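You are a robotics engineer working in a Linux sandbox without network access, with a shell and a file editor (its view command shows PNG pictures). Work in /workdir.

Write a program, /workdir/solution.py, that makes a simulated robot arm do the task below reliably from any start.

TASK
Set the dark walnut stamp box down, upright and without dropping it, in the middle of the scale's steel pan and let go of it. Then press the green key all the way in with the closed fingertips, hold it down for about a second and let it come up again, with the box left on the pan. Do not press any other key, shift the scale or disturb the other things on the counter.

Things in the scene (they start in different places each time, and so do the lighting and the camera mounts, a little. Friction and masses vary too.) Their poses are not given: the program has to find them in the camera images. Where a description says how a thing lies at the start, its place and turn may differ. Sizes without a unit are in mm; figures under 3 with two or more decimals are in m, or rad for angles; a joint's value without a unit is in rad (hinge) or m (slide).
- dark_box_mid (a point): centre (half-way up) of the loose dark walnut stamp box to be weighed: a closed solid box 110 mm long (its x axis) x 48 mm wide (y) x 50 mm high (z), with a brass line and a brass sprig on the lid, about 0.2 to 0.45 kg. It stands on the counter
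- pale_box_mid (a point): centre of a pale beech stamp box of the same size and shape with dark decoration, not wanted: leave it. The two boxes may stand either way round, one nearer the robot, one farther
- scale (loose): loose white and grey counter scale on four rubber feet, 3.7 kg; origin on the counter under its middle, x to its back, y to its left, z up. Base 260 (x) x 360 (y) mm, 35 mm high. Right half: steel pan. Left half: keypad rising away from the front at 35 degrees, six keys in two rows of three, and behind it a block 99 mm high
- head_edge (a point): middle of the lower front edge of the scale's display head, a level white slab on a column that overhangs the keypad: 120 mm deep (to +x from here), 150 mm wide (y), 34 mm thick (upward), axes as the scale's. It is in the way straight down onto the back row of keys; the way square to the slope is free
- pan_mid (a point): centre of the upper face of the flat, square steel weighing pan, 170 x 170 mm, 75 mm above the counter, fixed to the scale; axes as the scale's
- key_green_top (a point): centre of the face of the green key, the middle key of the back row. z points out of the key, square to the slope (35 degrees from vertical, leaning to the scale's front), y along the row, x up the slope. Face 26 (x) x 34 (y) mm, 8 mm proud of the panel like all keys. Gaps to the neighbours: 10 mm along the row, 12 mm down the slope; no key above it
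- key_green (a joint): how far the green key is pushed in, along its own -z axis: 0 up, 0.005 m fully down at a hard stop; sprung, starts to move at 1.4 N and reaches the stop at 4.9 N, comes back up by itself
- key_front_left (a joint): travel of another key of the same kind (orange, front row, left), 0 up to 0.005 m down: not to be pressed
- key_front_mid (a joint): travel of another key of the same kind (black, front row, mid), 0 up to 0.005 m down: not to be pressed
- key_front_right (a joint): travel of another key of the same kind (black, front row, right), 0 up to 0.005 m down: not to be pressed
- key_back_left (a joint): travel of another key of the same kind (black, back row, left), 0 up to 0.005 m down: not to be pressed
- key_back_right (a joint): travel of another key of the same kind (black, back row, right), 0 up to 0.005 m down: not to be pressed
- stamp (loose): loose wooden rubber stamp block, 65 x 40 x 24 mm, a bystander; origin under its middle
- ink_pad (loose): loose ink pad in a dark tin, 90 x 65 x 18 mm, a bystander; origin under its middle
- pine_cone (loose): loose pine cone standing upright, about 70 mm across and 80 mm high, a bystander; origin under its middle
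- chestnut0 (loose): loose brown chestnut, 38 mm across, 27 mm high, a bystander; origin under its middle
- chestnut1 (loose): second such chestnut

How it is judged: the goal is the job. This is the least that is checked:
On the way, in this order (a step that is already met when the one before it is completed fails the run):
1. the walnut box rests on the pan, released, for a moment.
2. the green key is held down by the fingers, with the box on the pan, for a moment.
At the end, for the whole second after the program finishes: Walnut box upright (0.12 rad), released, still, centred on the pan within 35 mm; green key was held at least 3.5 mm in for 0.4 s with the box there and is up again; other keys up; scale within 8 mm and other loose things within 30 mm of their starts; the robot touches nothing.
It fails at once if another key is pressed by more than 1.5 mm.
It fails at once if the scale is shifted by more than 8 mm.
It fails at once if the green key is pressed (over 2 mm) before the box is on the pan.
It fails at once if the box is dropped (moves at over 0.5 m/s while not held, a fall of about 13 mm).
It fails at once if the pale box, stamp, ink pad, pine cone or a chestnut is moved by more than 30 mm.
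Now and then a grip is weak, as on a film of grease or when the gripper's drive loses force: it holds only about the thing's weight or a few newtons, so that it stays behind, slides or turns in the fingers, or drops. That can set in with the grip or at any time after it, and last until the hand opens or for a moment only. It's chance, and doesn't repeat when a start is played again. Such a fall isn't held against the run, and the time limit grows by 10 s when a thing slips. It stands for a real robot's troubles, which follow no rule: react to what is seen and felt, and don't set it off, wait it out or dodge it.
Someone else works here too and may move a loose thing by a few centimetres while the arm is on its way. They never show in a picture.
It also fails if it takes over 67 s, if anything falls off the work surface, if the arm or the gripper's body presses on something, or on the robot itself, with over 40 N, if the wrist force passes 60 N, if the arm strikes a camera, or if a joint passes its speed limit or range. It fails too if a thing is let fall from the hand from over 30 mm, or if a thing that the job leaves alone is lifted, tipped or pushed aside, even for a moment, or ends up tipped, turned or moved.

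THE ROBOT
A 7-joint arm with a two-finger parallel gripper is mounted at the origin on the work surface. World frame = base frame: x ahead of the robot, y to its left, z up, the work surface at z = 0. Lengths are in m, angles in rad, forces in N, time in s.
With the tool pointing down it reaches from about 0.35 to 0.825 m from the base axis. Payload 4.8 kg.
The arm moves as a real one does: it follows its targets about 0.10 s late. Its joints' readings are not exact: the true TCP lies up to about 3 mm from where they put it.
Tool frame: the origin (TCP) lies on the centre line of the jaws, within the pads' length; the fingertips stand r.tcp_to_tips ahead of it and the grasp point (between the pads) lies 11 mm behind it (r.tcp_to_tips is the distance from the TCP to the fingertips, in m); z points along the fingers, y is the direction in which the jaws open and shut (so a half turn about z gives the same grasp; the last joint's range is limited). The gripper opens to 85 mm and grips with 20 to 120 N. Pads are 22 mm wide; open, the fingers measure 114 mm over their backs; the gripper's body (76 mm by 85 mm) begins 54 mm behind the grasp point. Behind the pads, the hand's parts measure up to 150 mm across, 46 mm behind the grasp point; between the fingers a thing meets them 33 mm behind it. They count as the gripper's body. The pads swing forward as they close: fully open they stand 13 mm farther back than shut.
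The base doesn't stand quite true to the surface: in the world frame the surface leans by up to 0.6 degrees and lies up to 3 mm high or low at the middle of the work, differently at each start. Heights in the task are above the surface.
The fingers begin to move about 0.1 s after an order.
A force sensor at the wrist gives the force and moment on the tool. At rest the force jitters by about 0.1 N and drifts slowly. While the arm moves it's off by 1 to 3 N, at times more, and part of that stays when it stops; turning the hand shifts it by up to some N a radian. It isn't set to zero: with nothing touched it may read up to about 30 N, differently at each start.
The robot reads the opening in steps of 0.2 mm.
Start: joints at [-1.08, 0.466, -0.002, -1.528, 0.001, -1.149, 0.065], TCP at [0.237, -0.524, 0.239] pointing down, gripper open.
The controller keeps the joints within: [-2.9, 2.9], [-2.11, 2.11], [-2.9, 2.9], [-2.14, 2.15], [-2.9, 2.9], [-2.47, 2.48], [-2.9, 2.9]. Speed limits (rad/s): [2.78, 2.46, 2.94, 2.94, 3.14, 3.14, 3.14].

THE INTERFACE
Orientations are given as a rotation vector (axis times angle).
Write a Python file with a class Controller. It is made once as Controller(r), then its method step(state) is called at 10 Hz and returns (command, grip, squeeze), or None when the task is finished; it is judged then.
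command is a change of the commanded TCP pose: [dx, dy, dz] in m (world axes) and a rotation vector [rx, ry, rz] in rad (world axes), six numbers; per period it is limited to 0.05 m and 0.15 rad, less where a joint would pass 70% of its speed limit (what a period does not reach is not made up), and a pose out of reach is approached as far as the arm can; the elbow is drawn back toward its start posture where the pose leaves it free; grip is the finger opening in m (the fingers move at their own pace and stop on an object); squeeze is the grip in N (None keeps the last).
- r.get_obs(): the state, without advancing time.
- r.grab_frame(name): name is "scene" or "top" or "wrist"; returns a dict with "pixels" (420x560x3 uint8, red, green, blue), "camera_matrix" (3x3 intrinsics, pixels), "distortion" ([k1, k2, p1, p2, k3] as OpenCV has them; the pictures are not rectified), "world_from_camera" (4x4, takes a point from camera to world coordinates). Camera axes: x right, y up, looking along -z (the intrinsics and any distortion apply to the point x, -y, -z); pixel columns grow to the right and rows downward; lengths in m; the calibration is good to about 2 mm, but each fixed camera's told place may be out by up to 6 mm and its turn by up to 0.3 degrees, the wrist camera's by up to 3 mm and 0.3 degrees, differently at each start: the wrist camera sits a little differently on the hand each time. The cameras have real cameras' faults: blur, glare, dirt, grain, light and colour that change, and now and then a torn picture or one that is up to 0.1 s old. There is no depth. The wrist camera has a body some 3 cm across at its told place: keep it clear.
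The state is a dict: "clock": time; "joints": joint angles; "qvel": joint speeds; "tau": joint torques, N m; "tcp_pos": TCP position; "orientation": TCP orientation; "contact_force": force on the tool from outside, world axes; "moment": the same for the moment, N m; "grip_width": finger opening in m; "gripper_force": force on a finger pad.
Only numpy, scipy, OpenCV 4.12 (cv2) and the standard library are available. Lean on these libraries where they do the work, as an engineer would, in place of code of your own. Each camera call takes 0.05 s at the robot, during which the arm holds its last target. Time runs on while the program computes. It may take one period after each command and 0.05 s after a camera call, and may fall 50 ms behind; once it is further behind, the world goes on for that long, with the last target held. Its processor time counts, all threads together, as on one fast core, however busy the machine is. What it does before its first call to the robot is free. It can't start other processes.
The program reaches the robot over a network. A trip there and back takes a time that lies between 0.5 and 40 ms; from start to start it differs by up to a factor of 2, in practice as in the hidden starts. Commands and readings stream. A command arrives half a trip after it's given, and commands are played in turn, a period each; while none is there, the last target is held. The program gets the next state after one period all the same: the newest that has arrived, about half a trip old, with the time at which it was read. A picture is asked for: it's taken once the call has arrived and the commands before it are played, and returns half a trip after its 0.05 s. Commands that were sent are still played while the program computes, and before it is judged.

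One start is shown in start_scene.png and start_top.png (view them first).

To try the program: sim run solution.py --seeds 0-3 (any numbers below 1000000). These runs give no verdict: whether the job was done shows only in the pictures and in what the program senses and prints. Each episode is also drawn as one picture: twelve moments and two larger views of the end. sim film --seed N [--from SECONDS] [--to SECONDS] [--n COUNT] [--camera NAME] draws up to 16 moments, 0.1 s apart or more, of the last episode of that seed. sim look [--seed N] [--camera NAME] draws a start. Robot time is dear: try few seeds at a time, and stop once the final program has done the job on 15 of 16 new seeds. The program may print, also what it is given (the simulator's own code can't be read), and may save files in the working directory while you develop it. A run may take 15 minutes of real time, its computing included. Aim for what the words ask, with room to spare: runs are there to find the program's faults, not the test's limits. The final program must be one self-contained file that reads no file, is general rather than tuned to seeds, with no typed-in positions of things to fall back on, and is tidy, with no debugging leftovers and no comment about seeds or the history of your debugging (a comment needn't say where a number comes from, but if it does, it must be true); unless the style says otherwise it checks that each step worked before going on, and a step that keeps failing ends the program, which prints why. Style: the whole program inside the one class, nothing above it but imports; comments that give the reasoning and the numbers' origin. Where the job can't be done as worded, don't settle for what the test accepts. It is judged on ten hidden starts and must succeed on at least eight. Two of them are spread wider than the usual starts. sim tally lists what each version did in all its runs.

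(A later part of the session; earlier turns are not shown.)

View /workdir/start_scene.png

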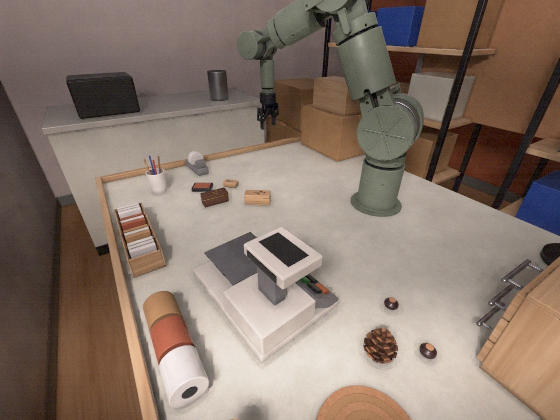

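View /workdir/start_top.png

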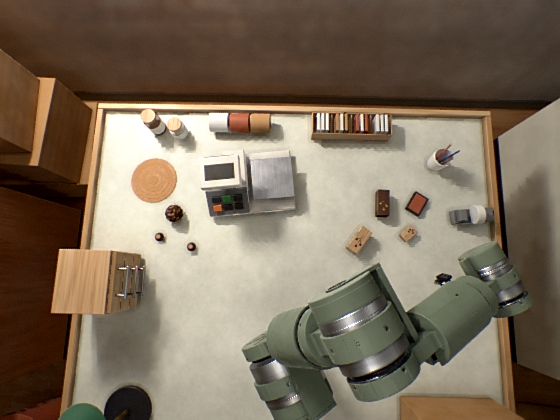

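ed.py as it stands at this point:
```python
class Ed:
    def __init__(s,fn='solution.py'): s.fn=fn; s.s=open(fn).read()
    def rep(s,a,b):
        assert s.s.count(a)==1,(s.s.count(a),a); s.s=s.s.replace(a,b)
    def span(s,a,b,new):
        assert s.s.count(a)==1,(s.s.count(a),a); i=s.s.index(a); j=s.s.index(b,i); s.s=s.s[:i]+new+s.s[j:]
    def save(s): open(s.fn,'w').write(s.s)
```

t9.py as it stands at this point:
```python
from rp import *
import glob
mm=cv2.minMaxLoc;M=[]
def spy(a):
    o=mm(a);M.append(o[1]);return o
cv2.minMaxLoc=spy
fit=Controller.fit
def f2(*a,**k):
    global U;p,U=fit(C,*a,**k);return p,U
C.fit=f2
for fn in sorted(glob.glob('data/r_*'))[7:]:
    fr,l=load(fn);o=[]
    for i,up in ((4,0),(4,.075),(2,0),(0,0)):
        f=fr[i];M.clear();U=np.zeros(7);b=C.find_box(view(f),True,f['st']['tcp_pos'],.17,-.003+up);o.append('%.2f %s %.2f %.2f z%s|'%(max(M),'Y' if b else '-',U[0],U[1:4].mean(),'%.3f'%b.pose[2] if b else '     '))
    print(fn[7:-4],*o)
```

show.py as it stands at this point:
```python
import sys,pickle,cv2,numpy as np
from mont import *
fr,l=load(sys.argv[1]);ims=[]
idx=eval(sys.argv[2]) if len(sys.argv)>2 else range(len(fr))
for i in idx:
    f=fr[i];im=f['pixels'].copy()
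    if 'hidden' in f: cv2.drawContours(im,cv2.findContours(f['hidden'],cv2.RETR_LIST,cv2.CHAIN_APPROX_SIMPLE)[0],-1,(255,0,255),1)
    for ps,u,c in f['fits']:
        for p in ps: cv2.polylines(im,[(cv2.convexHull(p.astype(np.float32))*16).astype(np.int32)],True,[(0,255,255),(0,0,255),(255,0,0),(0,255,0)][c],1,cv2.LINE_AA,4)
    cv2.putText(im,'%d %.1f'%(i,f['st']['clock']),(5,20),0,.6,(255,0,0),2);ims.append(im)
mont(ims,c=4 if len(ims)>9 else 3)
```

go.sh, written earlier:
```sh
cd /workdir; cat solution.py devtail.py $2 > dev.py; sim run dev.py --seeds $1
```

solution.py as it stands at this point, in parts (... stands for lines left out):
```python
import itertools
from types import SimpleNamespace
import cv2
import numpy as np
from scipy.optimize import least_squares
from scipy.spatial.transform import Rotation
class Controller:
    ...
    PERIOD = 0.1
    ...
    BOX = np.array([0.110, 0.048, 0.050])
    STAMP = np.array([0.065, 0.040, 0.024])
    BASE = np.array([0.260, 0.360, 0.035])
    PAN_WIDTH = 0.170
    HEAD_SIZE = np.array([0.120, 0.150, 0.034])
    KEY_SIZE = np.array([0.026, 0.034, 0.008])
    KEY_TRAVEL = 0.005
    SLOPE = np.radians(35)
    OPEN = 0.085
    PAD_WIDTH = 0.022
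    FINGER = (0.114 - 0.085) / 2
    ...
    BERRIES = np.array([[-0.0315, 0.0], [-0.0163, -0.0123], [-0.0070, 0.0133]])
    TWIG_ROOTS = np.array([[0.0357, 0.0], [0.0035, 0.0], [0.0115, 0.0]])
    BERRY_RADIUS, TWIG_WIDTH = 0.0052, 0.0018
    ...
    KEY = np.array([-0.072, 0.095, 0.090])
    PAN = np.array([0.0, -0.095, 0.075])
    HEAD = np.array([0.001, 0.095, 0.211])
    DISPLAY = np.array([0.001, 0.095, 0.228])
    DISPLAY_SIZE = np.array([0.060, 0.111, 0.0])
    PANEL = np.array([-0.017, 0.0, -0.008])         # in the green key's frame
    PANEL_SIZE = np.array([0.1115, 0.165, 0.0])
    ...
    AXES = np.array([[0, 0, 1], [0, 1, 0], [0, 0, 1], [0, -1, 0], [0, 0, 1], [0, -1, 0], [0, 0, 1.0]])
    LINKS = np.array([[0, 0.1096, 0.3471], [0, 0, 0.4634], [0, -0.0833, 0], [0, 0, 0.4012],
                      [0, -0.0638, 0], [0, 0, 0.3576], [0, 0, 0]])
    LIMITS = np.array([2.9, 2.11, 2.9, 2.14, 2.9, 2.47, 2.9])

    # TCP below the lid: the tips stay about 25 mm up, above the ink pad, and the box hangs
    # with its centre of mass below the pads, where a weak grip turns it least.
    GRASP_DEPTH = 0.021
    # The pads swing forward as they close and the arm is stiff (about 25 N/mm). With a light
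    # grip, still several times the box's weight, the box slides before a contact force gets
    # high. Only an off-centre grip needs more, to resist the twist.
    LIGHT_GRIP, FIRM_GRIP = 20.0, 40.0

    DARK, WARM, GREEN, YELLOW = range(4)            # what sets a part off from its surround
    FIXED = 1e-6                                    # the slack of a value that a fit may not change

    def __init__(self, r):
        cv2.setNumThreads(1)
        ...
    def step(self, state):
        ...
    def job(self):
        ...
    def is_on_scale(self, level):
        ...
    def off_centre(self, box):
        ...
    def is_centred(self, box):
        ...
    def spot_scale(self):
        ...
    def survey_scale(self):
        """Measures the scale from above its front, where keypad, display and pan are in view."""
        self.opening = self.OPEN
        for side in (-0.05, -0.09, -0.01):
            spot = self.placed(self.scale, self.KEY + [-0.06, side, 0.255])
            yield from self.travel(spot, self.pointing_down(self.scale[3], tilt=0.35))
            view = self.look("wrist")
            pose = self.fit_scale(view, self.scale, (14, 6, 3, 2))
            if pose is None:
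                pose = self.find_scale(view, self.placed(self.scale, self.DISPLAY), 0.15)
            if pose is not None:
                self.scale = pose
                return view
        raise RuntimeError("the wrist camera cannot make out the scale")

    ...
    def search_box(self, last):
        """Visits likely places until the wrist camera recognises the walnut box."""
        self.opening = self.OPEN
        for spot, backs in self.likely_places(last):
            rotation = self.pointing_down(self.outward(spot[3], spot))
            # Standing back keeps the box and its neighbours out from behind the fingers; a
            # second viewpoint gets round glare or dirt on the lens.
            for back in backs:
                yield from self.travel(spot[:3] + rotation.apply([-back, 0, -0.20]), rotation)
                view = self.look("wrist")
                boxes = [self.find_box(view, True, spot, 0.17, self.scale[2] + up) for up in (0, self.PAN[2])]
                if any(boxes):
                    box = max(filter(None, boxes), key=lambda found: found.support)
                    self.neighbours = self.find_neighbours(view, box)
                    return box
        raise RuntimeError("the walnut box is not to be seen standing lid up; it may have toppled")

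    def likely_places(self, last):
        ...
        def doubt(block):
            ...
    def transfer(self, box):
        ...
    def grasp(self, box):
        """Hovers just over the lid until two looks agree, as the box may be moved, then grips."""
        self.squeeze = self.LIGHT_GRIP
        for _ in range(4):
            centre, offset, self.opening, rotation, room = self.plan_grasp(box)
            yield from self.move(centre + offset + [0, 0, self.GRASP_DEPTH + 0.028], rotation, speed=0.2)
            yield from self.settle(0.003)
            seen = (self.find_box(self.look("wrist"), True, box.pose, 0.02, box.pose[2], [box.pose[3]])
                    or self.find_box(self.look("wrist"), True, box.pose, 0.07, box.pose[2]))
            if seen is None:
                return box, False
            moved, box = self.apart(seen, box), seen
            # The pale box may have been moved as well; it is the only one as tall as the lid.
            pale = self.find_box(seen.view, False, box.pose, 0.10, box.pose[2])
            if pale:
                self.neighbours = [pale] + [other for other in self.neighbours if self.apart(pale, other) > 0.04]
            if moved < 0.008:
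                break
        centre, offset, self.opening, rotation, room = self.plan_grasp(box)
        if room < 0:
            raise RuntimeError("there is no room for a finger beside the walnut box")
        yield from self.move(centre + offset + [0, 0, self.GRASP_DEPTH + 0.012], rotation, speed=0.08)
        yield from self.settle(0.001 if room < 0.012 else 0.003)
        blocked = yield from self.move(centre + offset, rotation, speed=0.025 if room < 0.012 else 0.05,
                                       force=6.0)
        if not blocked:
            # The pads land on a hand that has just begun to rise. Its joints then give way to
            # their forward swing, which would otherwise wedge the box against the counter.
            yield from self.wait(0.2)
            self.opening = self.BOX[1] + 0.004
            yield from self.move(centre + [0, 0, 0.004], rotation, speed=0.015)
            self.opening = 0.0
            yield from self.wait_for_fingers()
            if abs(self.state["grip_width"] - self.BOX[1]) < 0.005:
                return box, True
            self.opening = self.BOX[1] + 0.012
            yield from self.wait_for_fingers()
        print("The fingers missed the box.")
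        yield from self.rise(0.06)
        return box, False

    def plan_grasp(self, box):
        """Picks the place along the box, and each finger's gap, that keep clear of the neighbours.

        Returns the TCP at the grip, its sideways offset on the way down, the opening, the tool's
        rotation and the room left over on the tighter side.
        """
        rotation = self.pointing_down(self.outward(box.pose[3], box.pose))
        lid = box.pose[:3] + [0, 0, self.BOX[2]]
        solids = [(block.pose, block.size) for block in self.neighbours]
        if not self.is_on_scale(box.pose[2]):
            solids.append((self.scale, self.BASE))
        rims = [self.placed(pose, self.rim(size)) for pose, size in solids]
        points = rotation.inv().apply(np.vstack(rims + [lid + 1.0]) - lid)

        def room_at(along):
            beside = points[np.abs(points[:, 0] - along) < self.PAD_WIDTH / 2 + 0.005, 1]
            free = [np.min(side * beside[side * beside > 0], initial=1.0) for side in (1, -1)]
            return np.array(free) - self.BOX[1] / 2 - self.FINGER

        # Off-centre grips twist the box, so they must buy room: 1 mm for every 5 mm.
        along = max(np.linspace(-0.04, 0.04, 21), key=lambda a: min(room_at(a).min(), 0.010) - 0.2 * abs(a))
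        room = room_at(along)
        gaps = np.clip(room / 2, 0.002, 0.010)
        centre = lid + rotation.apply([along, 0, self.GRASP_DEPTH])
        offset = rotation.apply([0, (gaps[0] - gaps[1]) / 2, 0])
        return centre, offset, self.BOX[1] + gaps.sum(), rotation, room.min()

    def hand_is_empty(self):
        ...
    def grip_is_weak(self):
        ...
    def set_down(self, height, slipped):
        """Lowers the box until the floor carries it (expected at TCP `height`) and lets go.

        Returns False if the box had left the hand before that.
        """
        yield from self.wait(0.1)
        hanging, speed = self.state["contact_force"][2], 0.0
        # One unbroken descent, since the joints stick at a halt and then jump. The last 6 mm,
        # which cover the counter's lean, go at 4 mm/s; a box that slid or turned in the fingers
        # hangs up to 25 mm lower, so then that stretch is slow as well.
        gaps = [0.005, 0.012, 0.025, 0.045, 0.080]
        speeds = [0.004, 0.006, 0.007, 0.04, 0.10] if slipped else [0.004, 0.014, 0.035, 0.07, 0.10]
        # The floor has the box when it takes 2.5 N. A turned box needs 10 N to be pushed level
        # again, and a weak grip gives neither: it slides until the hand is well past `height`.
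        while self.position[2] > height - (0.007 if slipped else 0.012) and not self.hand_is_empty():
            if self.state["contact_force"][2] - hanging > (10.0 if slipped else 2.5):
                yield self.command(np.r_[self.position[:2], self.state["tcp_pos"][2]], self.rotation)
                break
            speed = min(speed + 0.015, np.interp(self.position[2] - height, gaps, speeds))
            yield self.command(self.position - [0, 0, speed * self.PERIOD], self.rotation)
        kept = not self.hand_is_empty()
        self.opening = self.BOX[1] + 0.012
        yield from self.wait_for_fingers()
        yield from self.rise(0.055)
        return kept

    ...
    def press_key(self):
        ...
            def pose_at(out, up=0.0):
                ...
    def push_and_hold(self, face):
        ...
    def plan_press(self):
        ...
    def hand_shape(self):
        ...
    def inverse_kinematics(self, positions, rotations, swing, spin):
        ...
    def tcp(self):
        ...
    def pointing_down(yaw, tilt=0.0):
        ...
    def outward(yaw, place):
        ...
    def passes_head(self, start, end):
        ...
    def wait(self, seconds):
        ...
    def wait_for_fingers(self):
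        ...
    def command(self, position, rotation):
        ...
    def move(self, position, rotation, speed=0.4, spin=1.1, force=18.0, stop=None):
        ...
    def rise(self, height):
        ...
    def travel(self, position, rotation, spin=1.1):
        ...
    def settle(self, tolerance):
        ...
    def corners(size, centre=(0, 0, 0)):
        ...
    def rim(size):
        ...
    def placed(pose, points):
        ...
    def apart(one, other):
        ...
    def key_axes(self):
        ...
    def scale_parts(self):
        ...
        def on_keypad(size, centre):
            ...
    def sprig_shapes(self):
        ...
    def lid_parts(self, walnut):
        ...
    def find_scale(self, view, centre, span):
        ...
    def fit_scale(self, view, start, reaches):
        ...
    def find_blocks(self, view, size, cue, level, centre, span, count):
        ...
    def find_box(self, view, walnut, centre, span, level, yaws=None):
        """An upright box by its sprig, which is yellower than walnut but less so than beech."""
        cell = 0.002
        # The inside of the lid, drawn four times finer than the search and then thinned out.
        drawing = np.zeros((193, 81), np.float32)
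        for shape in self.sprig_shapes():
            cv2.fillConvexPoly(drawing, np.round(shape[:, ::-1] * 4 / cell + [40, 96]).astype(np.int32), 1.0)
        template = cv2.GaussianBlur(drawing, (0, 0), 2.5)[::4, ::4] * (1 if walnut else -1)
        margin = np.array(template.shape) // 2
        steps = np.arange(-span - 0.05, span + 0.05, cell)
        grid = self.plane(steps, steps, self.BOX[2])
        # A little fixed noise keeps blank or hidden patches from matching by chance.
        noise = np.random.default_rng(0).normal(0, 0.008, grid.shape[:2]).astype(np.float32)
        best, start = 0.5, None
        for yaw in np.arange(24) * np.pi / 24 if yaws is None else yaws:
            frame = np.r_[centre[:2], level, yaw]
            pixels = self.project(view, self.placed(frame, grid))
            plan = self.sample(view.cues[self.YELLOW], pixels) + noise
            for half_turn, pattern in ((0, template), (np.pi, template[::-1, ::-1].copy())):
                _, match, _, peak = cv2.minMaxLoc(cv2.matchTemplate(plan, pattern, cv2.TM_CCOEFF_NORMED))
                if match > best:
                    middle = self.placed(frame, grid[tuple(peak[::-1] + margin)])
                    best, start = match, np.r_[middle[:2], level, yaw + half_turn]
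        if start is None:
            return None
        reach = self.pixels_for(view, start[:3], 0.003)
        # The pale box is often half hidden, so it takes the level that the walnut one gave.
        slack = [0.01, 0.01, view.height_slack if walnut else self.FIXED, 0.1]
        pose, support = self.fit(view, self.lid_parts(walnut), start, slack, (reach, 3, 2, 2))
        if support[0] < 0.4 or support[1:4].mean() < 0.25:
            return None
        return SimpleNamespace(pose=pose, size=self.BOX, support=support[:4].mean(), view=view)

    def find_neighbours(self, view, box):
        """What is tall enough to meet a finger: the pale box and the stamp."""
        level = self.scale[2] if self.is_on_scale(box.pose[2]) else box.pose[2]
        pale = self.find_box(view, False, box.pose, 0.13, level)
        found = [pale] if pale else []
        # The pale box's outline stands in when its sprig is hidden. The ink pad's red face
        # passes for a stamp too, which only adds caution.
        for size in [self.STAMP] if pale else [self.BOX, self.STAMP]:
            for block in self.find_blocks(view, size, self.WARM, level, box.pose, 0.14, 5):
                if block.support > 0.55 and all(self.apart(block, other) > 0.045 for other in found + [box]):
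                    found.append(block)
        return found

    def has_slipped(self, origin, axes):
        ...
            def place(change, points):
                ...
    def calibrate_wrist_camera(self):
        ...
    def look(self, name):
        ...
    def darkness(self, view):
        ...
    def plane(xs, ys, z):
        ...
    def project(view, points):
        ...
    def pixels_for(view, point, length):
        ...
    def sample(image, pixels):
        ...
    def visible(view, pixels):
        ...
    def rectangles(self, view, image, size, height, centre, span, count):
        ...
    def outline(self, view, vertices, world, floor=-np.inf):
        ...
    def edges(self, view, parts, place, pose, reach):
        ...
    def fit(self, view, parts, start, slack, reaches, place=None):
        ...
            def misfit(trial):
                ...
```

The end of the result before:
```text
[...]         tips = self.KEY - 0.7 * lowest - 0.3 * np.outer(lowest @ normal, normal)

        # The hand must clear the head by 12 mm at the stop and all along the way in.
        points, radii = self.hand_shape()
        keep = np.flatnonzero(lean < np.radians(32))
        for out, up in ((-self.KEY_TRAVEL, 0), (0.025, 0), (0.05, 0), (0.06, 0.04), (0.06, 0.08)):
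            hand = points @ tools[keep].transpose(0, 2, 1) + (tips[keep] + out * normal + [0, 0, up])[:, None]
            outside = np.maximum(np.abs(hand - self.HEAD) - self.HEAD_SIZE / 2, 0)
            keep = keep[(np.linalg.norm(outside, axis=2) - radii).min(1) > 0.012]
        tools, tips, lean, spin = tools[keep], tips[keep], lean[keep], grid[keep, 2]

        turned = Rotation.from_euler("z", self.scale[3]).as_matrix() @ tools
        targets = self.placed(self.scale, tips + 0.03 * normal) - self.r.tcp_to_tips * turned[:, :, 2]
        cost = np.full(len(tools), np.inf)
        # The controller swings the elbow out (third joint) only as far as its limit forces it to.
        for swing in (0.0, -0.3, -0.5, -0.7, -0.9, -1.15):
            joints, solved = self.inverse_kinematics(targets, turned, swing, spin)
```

```bash
cd /workdir; python3 - <<'E'
from ed import Ed
e=Ed()
e.rep("        if support[0] < 0.4 or support[1:4].mean() < 0.25:","        # Match, lid edges and berry edges add up to over 2.2 for a box, about 1.3 for look-alikes.\n        if support[0] < 0.4 or best + support[0] + support[1:4].mean() < 1.7:")
e.span("    # The pads swing forward as they close and the arm","    LIGHT_GRIP, FIRM",'''    # The pads swing forward as they close and push the box onto the counter, the harder the
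    # firmer the grip. The lightest grip still holds several times the box's weight; only an
    # off-centre one needs more, once in the air, to resist the twist.
''')
e.span("        # One unbroken descent","        gaps = [",'''        # The arm is stiff (some 25 N/mm) and its joints stick at a halt and then jump, so this is
        # one unbroken descent. The last 5 mm, which cover the counter's lean, go at 4 mm/s. A box
        # that slid or turned in the fingers hangs up to 25 mm lower, so then that is slow as well.
''')
e.rep('''            solids.append((self.scale, self.BASE))
        rims = [self.placed(pose, self.rim(size)) for pose, size in solids]
        points = rotation.inv().apply(np.vstack(rims + [lid + 1.0]) - lid)''','''            # At the pan's height the fingers' links stand out some 16 mm farther than the pads.
            pan = np.r_[self.placed(self.scale, self.PAN), self.scale[3]]
            solids += [(self.scale, self.BASE), (pan, np.full(3, self.PAN_WIDTH + 2 * 0.016))]
        rims = np.reshape([self.placed(pose, self.rim(size)) for pose, size in solids], (-1, 3))
        points = (rims - lid) @ rotation.as_matrix()''')
e.save()
E
python3 t9.py | cut -c1-70 | head -4; python3 -m pyflakes solution.py 2>&1 | head; awk 'length>120' solution.py; sim run solution.py --seeds 200-203; sim run solution.py --seeds 204-207
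```

```text
214761985 0.90 Y 1.00 1.00 z0.000| 0.61 - 0.09 0.17 z     | 0.58 - 0.1
214762073 0.88 Y 0.84 0.90 z-0.007| 0.62 - 0.13 0.20 z     | 0.56 - 0.
214762107 0.85 Y 1.00 1.00 z-0.001| 0.63 - 0.15 0.20 z     | 0.60 - 0.
214762162 0.87 Y 1.00 0.93 z0.001| 0.64 - 0.17 0.17 z     | 0.58 - 0.2
            change = np.linalg.solve(columns @ columns.transpose(0, 2, 1) + 1e-4 * np.eye(6), columns @ error[..., None])
seed 200: ran (50.14 s, 0.98 s of it while the program computed)
  peaks (forces smoothed over 0.04 s; joint_speed as a share of its limit): {'wrist_N': 12.47, 'joint_speed': 0.72}
  printed:
    The grip on the box did not hold.
    The box stands 11 mm from the middle of the pan.
    The green key was held at its stop for a second with 12 N.
    Done.
seed 201: ran (36.85 s, 0.93 s of it while the program computed)
  peaks (forces smoothed over 0.04 s; joint_speed as a share of its limit): {'wrist_N': 12.97, 'joint_speed': 0.38}
  printed:
    The box stands 10 mm from the middle of the pan.
    The green key was held at its stop for a second with 12 N.
    Done.
seed 202: ran (44.89 s, 0.94 s of it while the program computed)
  peaks (forces smoothed over 0.04 s; joint_speed as a share of its limit): {'wrist_N': 16.5, 'joint_speed': 0.55}
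  printed:
    The box stands 8 mm from the middle of the pan.
    The green key was held at its stop for a second with 16 N.
    Done.
seed 203: ran (41.68 s, 0.99 s of it while the program computed)
  peaks (forces smoothed over 0.04 s; joint_speed as a share of its limit): {'wrist_N': 26.49, 'joint_speed': 0.4}; upsets: ['dark_box was moved 23 mm at 8.4 s']
  printed:
    The box stands 6 mm from the middle of the pan.
    The green key was held at its stop for a second with 22 N.
    Done.
seed 200 drawn, picture: /workdir/pics/film_34_200.png
seed 201 drawn, picture: /workdir/pics/film_34_201.png
seed 202 drawn, picture: /workdir/pics/film_34_202.png
seed 203 drawn, picture: /workdir/pics/film_34_203.png
4 run
seed 204: ran (38.05 s, 0.9 s of it while the program computed)
  peaks (forces smoothed over 0.04 s; joint_speed as a share of its limit): {'wrist_N': 11.98, 'joint_speed': 0.68}
  printed:
    The box stands 5 mm from the middle of the pan.
    The green key was held at its stop for a second with 11 N.
    Done.
seed 205: ran (40.58 s, 0.88 s of it while the program computed)
  peaks (forces smoothed over 0.04 s; joint_speed as a share of its limit): {'wrist_N': 17.79, 'joint_speed': 0.73}; upsets: ['dark_box was moved 21 mm at 7.2 s']
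  printed:
    The box stands 6 mm from the middle of the pan.
    The green key was held at its stop for a second with 11 N.
    Done.
seed 206: ran (11.04 s, 0.73 s of it while the program computed)
  peaks (forces smoothed over 0.04 s; joint_speed as a share of its limit): {'wrist_N': 1.01, 'joint_speed': 0.34}; upsets: ['dark_box was moved 22 mm at 7.2 s']
  printed:
    Stopped at 9.6 s: there is no room for a finger beside the walnut box
seed 207: ran (39.09 s, 0.87 s of it while the program computed)
  peaks (forces smoothed over 0.04 s; joint_speed as a share of its limit): {'wrist_N': 15.69, 'joint_speed': 0.73}; upsets: ['dark_box was moved 16 mm at 5.5 s']
  printed:
    The box stands 2 mm from the middle of the pan.
    The green key was held at its stop for a second with 14 N.
    Done.
seed 204 drawn, picture: /workdir/pics/film_38_204.png
seed 205 drawn, picture: /workdir/pics/film_38_205.png
seed 206 drawn, picture: /workdir/pics/film_38_206.png
seed 207 drawn, picture: /workdir/pics/film_38_207.png
4 run
```

```bash
cd /workdir; cat > injC.py <<'E'
Dev=Controller
class Controller(Dev):
    def plan_grasp(s,b):
        g=super().plan_grasp(b); print(b.pose,[(n.pose,n.size,round(n.support,2)) for n in s.neighbours],g[0],g[4]); return g
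E
sh go.sh 206 injC.py | tee o.txt;  python3 show.py $(grep -o '/workdir/data.*pkl' o.txt)
```

View /workdir/m.png

```text
seed 206: ran (11.11 s, 0.8 s of it while the program computed)
  peaks (forces smoothed over 0.04 s; joint_speed as a share of its limit): {'wrist_N': 1.01, 'joint_speed': 0.34}; upsets: ['dark_box was moved 22 mm at 7.3 s']
  printed:
    /workdir/data/r_215604582.pkl
    0.0 scale [ 0.6386  0.0322 -0.      0.0858] [0.75 0.75 0.81 1.  ]
    3.6 scale [ 0.6447  0.0318 -0.0063  0.0751] [1.   0.96 0.5  1.  ]
    6.4 walnut [ 0.5398 -0.3584 -0.0132  0.2995] [0.61 1.   0.8  1.   0.45 0.42 0.17]
    6.4   pale [ 0.4946 -0.285  -0.0132  0.3598] [0.76 1.   1.   1.   0.9  0.83 0.75]
    [ 0.5398 -0.3584 -0.0132  0.2995] [(array([ 0.4946, -0.285 , -0.0132,  0.3598]), array([0.11 , 0.048, 0.05 ]), np.float64(0.94))] [ 0.5398 -0.3584  0.0158] 0.02140563092378049
    8.5 walnut [ 0.5285 -0.3371 -0.0082  0.3003] [0.72 1.   0.9  0.62 0.45 0.45 0.44]
    [ 0.5285 -0.3371 -0.0082  0.3003] [(array([ 0.4946, -0.285 , -0.0132,  0.3598]), array([0.11 , 0.048, 0.05 ]), np.float64(0.94))] [ 0.5285 -0.3371  0.0208] -0.0025591634007287242
    9.7 walnut [ 0.5307 -0.3363 -0.0042  0.2993] [0.72 0.7  0.7  0.7  0.13 0.   0.05]
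    [ 0.5307 -0.3363 -0.0042  0.2993] [(array([ 0.4946, -0.285 , -0.0132,  0.3598]), array([0.11 , 0.048, 0.05 ]), np.float64(0.94))] [ 0.5307 -0.3363  0.0248] -0.0026001757323568866
    Stopped at 9.7 s: there is no room for a finger beside the walnut box
seed 206 drawn, picture: /workdir/pics/film_39_206.png
1 run
```

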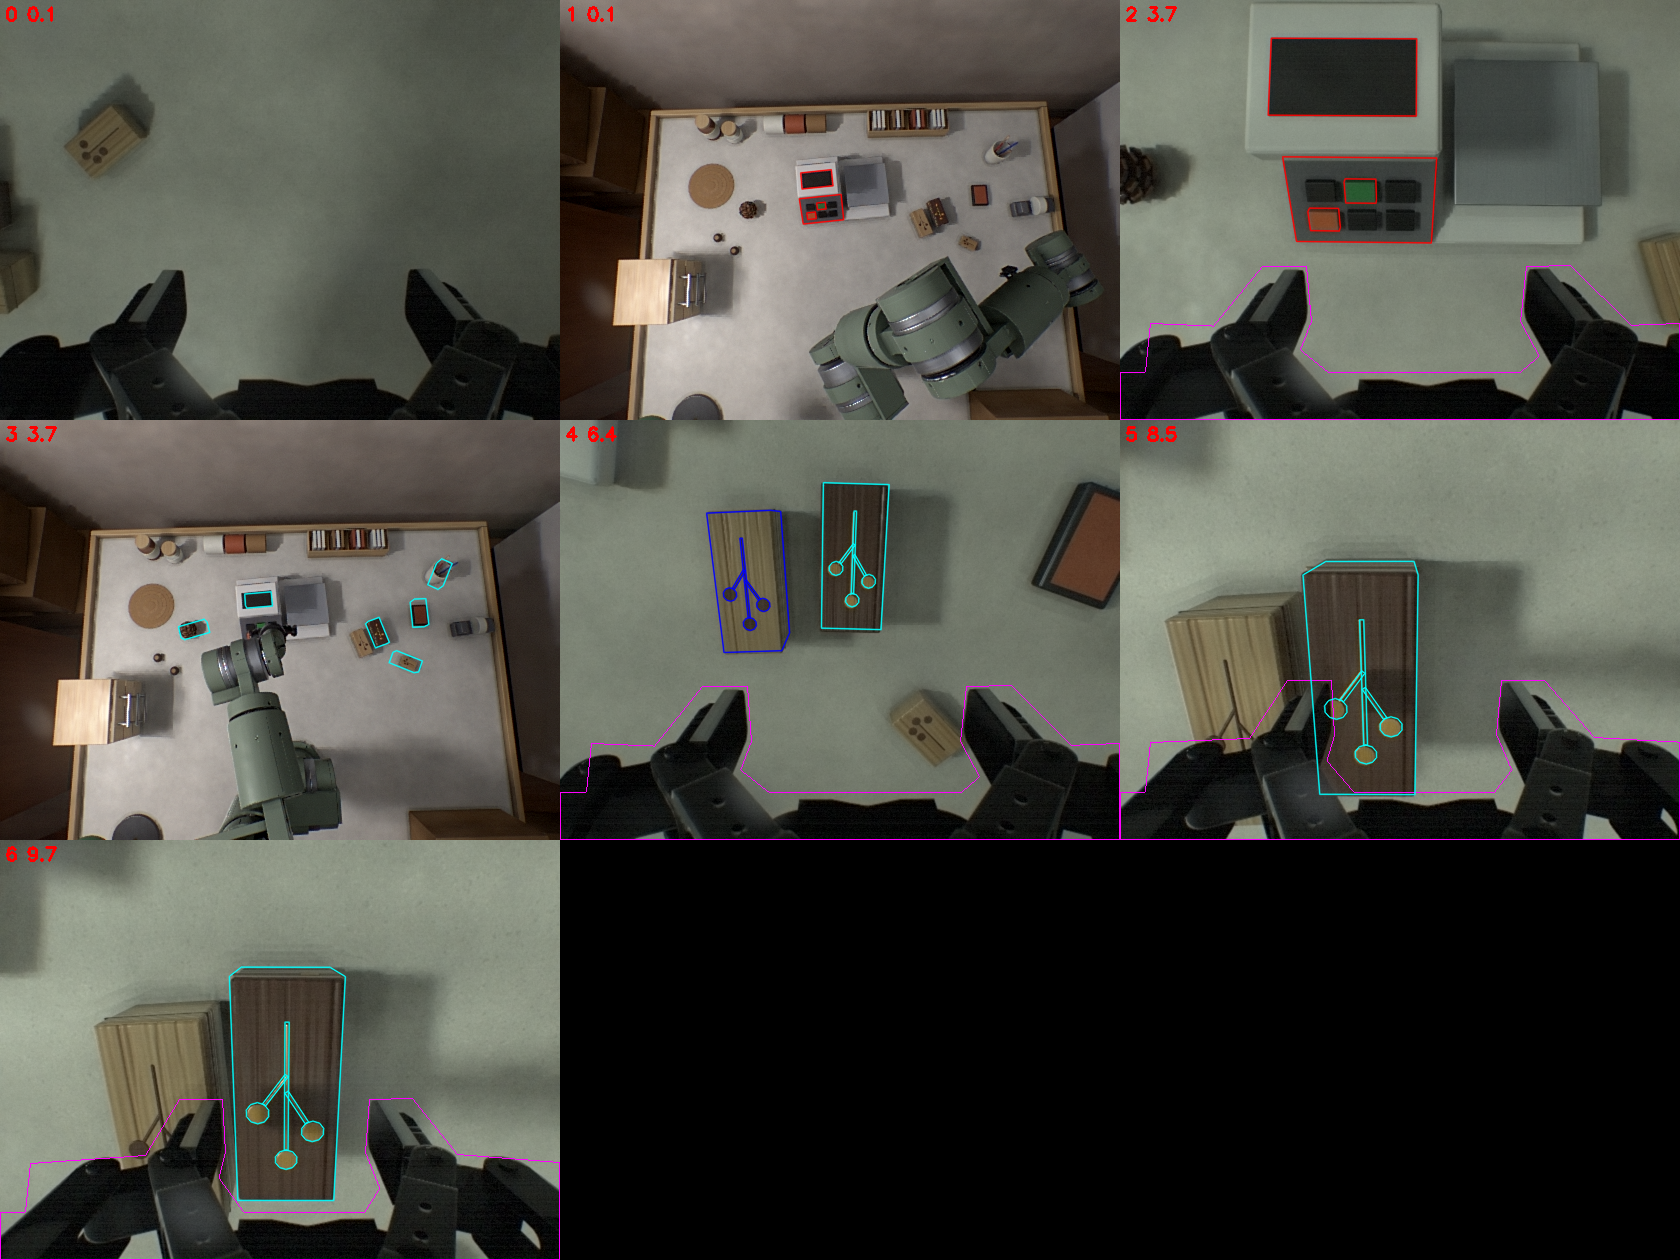

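```bash
cd /workdir; python3 - <<'E'
from ed import Ed
e=Ed()
e.rep('''        if room < 0:
            raise RuntimeError("there is no room for a finger beside the walnut box")
''','''        if room < 0.005:
            if (yield from self.slide_free(box)):
                return box, False
            if room < 0.002:
                raise RuntimeError("there is no room for a finger beside the walnut box, nor to slide it free")
            yield from self.move(centre + offset + [0, 0, self.GRASP_DEPTH + 0.028], rotation, speed=0.2)
''')
e.span("    def plan_grasp(self, box):","        def room_at(along):",'''    def slide_free(self, box):
        """Pushes a hemmed-in box lengthwise into the open; False if neither way is clear."""
        rotation = self.pointing_down(self.outward(box.pose[3], box.pose))
        lengthwise = rotation.apply([1.0, 0, 0])
        yield from self.travel(box.pose[:3] + [0, 0, 0.27], rotation)
        self.neighbours = self.find_neighbours(self.look("wrist"), box, 0.2) + self.neighbours
        # What passed for a stamp may be the ink pad's face, with 13 mm more tin around it.
        x, y, _ = np.transpose((self.obstacles(box, 0.013) - box.pose[:3]) @ rotation.as_matrix())
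        half_length, half_width = self.BOX[:2] / 2

        def clearance(rear, front):
            beyond = np.maximum(np.maximum(rear - x, x - front), 0)
            return np.hypot(beyond, np.maximum(np.abs(y) - half_width, 0)).min(initial=1.0)

        # The lane, with 40 mm behind the box for the fingers, may be no tighter than it is now.
        needed = max(min(clearance(-half_length, half_length), 0.007) - 0.001, 0.002)
        for distance, way in itertools.product(np.arange(0.03, 0.115, 0.01), (1, -1)):
            goal = box.pose + np.r_[way * distance * lengthwise, 0]
            centre, *_, room = self.plan_grasp(SimpleNamespace(pose=goal))
            lane = sorted([-way * (half_length + 0.04), way * (half_length + distance + 0.01)])
            if (room > 0.012 and np.hypot(*(centre - goal[:3])[:2]) < 0.014 and clearance(*lane) > needed
                    and 0.38 < np.hypot(*goal[:2]) < 0.8):
                break
        else:
            return False
        print("Sliding the box clear of its neighbour.")
        # Slightly parted, the fingers stay within the box's width and push it straight.
        self.opening = 0.010
        gap = 0.010
        behind = box.pose[:3] - way * (half_length + self.PAD_WIDTH / 2 + gap) * lengthwise + [0, 0, 0.035]
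        yield from self.move(behind + [0, 0, 0.04], rotation, speed=0.25)
        yield from self.settle(0.003)
        if not (yield from self.move(behind, rotation, speed=0.05, force=6.0)):
            yield from self.move(behind + way * (distance + gap) * lengthwise, rotation, speed=0.07, force=15.0)
            yield from self.move(self.position - way * 0.006 * lengthwise, rotation)
            box.pose = goal
        yield from self.rise(0.05)
        return True

    def obstacles(self, box, margin=0.0):
        """Points round the footprints of what stands beside the box; `margin` widens the low things."""
        solids = [(block.pose, block.size + 2 * margin * (block.size[2] < self.BOX[2])) for block in self.neighbours]
        if not self.is_on_scale(box.pose[2]):
            # At the pan's height the fingers' links stand out some 16 mm farther than the pads.
            pan = np.r_[self.placed(self.scale, self.PAN), self.scale[3]]
            solids += [(self.scale, self.BASE), (pan, np.full(3, self.PAN_WIDTH + 2 * 0.016))]
        return np.reshape([self.placed(pose, self.rim(size)) for pose, size in solids], (-1, 3))

    def plan_grasp(self, box):
        """Picks the place along the box, and each finger's gap, that keep clear of the neighbours.

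        Returns the TCP at the grip, its sideways offset on the way down, the opening, the tool's
        rotation and the room left over on the tighter side.
        """
        rotation = self.pointing_down(self.outward(box.pose[3], box.pose))
        lid = box.pose[:3] + [0, 0, self.BOX[2]]
        points = (self.obstacles(box) - lid) @ rotation.as_matrix()

''')
e.rep("np.linspace(-0.04, 0.04, 21)","np.linspace(-0.028, 0.028, 15)")
e.rep("def find_neighbours(self, view, box):","def find_neighbours(self, view, box, span=0.14):")
e.rep("        level = self.scale[2] if self.is_on_scale(box.pose[2]) else box.pose[2]\n        pale = self.find_box(view, False, box.pose, 0.13, level)","        level = self.scale[2] if self.is_on_scale(box.pose[2]) else (self.scale[2] + box.pose[2]) / 2\n        pale = self.find_box(view, False, box.pose, span, level)")
e.rep("level, box.pose, 0.14, 5)","level, box.pose, span, 5)")
e.rep("so it takes the level that the walnut one gave","so it is held to the level given")
e.rep("            change = np.linalg.solve(columns @ columns.transpose(0, 2, 1) + 1e-4 * np.eye(6), columns @ error[..., None])","            damped = columns @ columns.transpose(0, 2, 1) + 1e-4 * np.eye(6)\n            change = np.linalg.solve(damped, columns @ error[..., None])")
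e.rep('''        yield from self.travel(box.pose[:3] + [0, 0, 0.27], rotation)
''','''        self.opening = self.OPEN
        yield from self.travel(box.pose[:3] + [0, 0, 0.27], rotation)
''')
e.rep("            if room < 0.002:\n                raise RuntimeError(\"there is no room for a finger beside the walnut box, nor to slide it free\")\n","            if room < 0.002:\n                raise RuntimeError(\"there is no room for a finger beside the walnut box, nor to slide it free\")\n            self.opening = self.plan_grasp(box)[2]\n")
e.save()
E
sh go.sh 206 | tee o.txt | grep -v "held False";  python3 show.py $(grep -o '/workdir/data.*pkl' o.txt) "range(4,13)"
```

View /workdir/m.png

```text
seed 206: ran (49.94 s, 1.72 s of it while the program computed)
  peaks (forces smoothed over 0.04 s; joint_speed as a share of its limit): {'wrist_N': 12.12, 'joint_speed': 0.65}; upsets: ['dark_box was moved 22 mm at 7.2 s']
  printed:
    /workdir/data/r_215667375.pkl
    0.0 scale [ 0.6386  0.0322 -0.      0.0858] [0.75 0.75 0.81 1.  ]
    3.6 scale [ 0.6447  0.0318 -0.0063  0.0751] [1.   0.96 0.5  1.  ]
    6.4 walnut [ 0.5398 -0.3585 -0.0133  0.2999] [0.63 0.9  0.8  0.8  0.45 0.42 0.17]
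    6.4   pale [ 0.4953 -0.2857 -0.0098  0.3574] [0.98 1.   1.   1.   0.9  0.83 0.75]
    8.4 walnut [ 0.5285 -0.3371 -0.0081  0.3004] [0.72 1.   0.8  0.62 0.48 0.4  0.44]
    9.6 walnut [ 0.5282 -0.3377 -0.0077  0.2964] [0.69 0.7  0.9  0.9  0.42 0.17 0.45]
    11.9   pale [ 0.4962 -0.2865 -0.007   0.3571] [1.   1.   1.   1.   0.9  0.88 0.88]
    Sliding the box clear of its neighbour.
    18.3 grasp False [ 0.5837 -0.3208  0.0213] open 0.0680 room 0.1292 shift -0.0000
    20.1 walnut [ 0.5778 -0.3228 -0.004   0.3014] [0.86 0.9  0.7  0.6  0.   0.   0.14]
    20.1   pale [ 0.4965 -0.2867 -0.0052  0.3559] [1.   1.   1.   1.   0.92 0.83 0.75]
    22.2 walnut [ 0.5778 -0.3226 -0.0042  0.2979] [0.81 0.8  0.7  0.6  0.06 0.06 0.33]
    25.6 grasp True [ 0.5855 -0.3203  0.0248] open 0.0680 room 0.1292 shift -0.0000
    34.1 release: dz -0.0021 dF 12.6
    37.9 scale [ 0.6447  0.0317 -0.0065  0.0738] [1.   0.96 0.79 1.  ]
    37.9 walnut [ 0.659  -0.0674  0.0603  0.0778] [0.89 1.   0.9  1.   0.04 0.   0.12]
    The box stands 8 mm from the middle of the pan.
    37.9 press plan 3 [[0.82, 0.0, 0.57], [0.57, 0.09, -0.82]] 0.2
    41.3 scale [ 0.645   0.0297 -0.0042  0.0794] [0.71 1.   0.83 0.  ]
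    The green key was held at its stop for a second with 12 N.
    47.0 pushed True [[0.0003, -0.0001, -0.0039], [0.9952, -0.5559, 11.7515]] [ 0.54  0.66 -0.54 -2.    1.84 -0.35 -1.66]
    Done.
seed 206 drawn, picture: /workdir/pics/film_40_206.png
1 run
```

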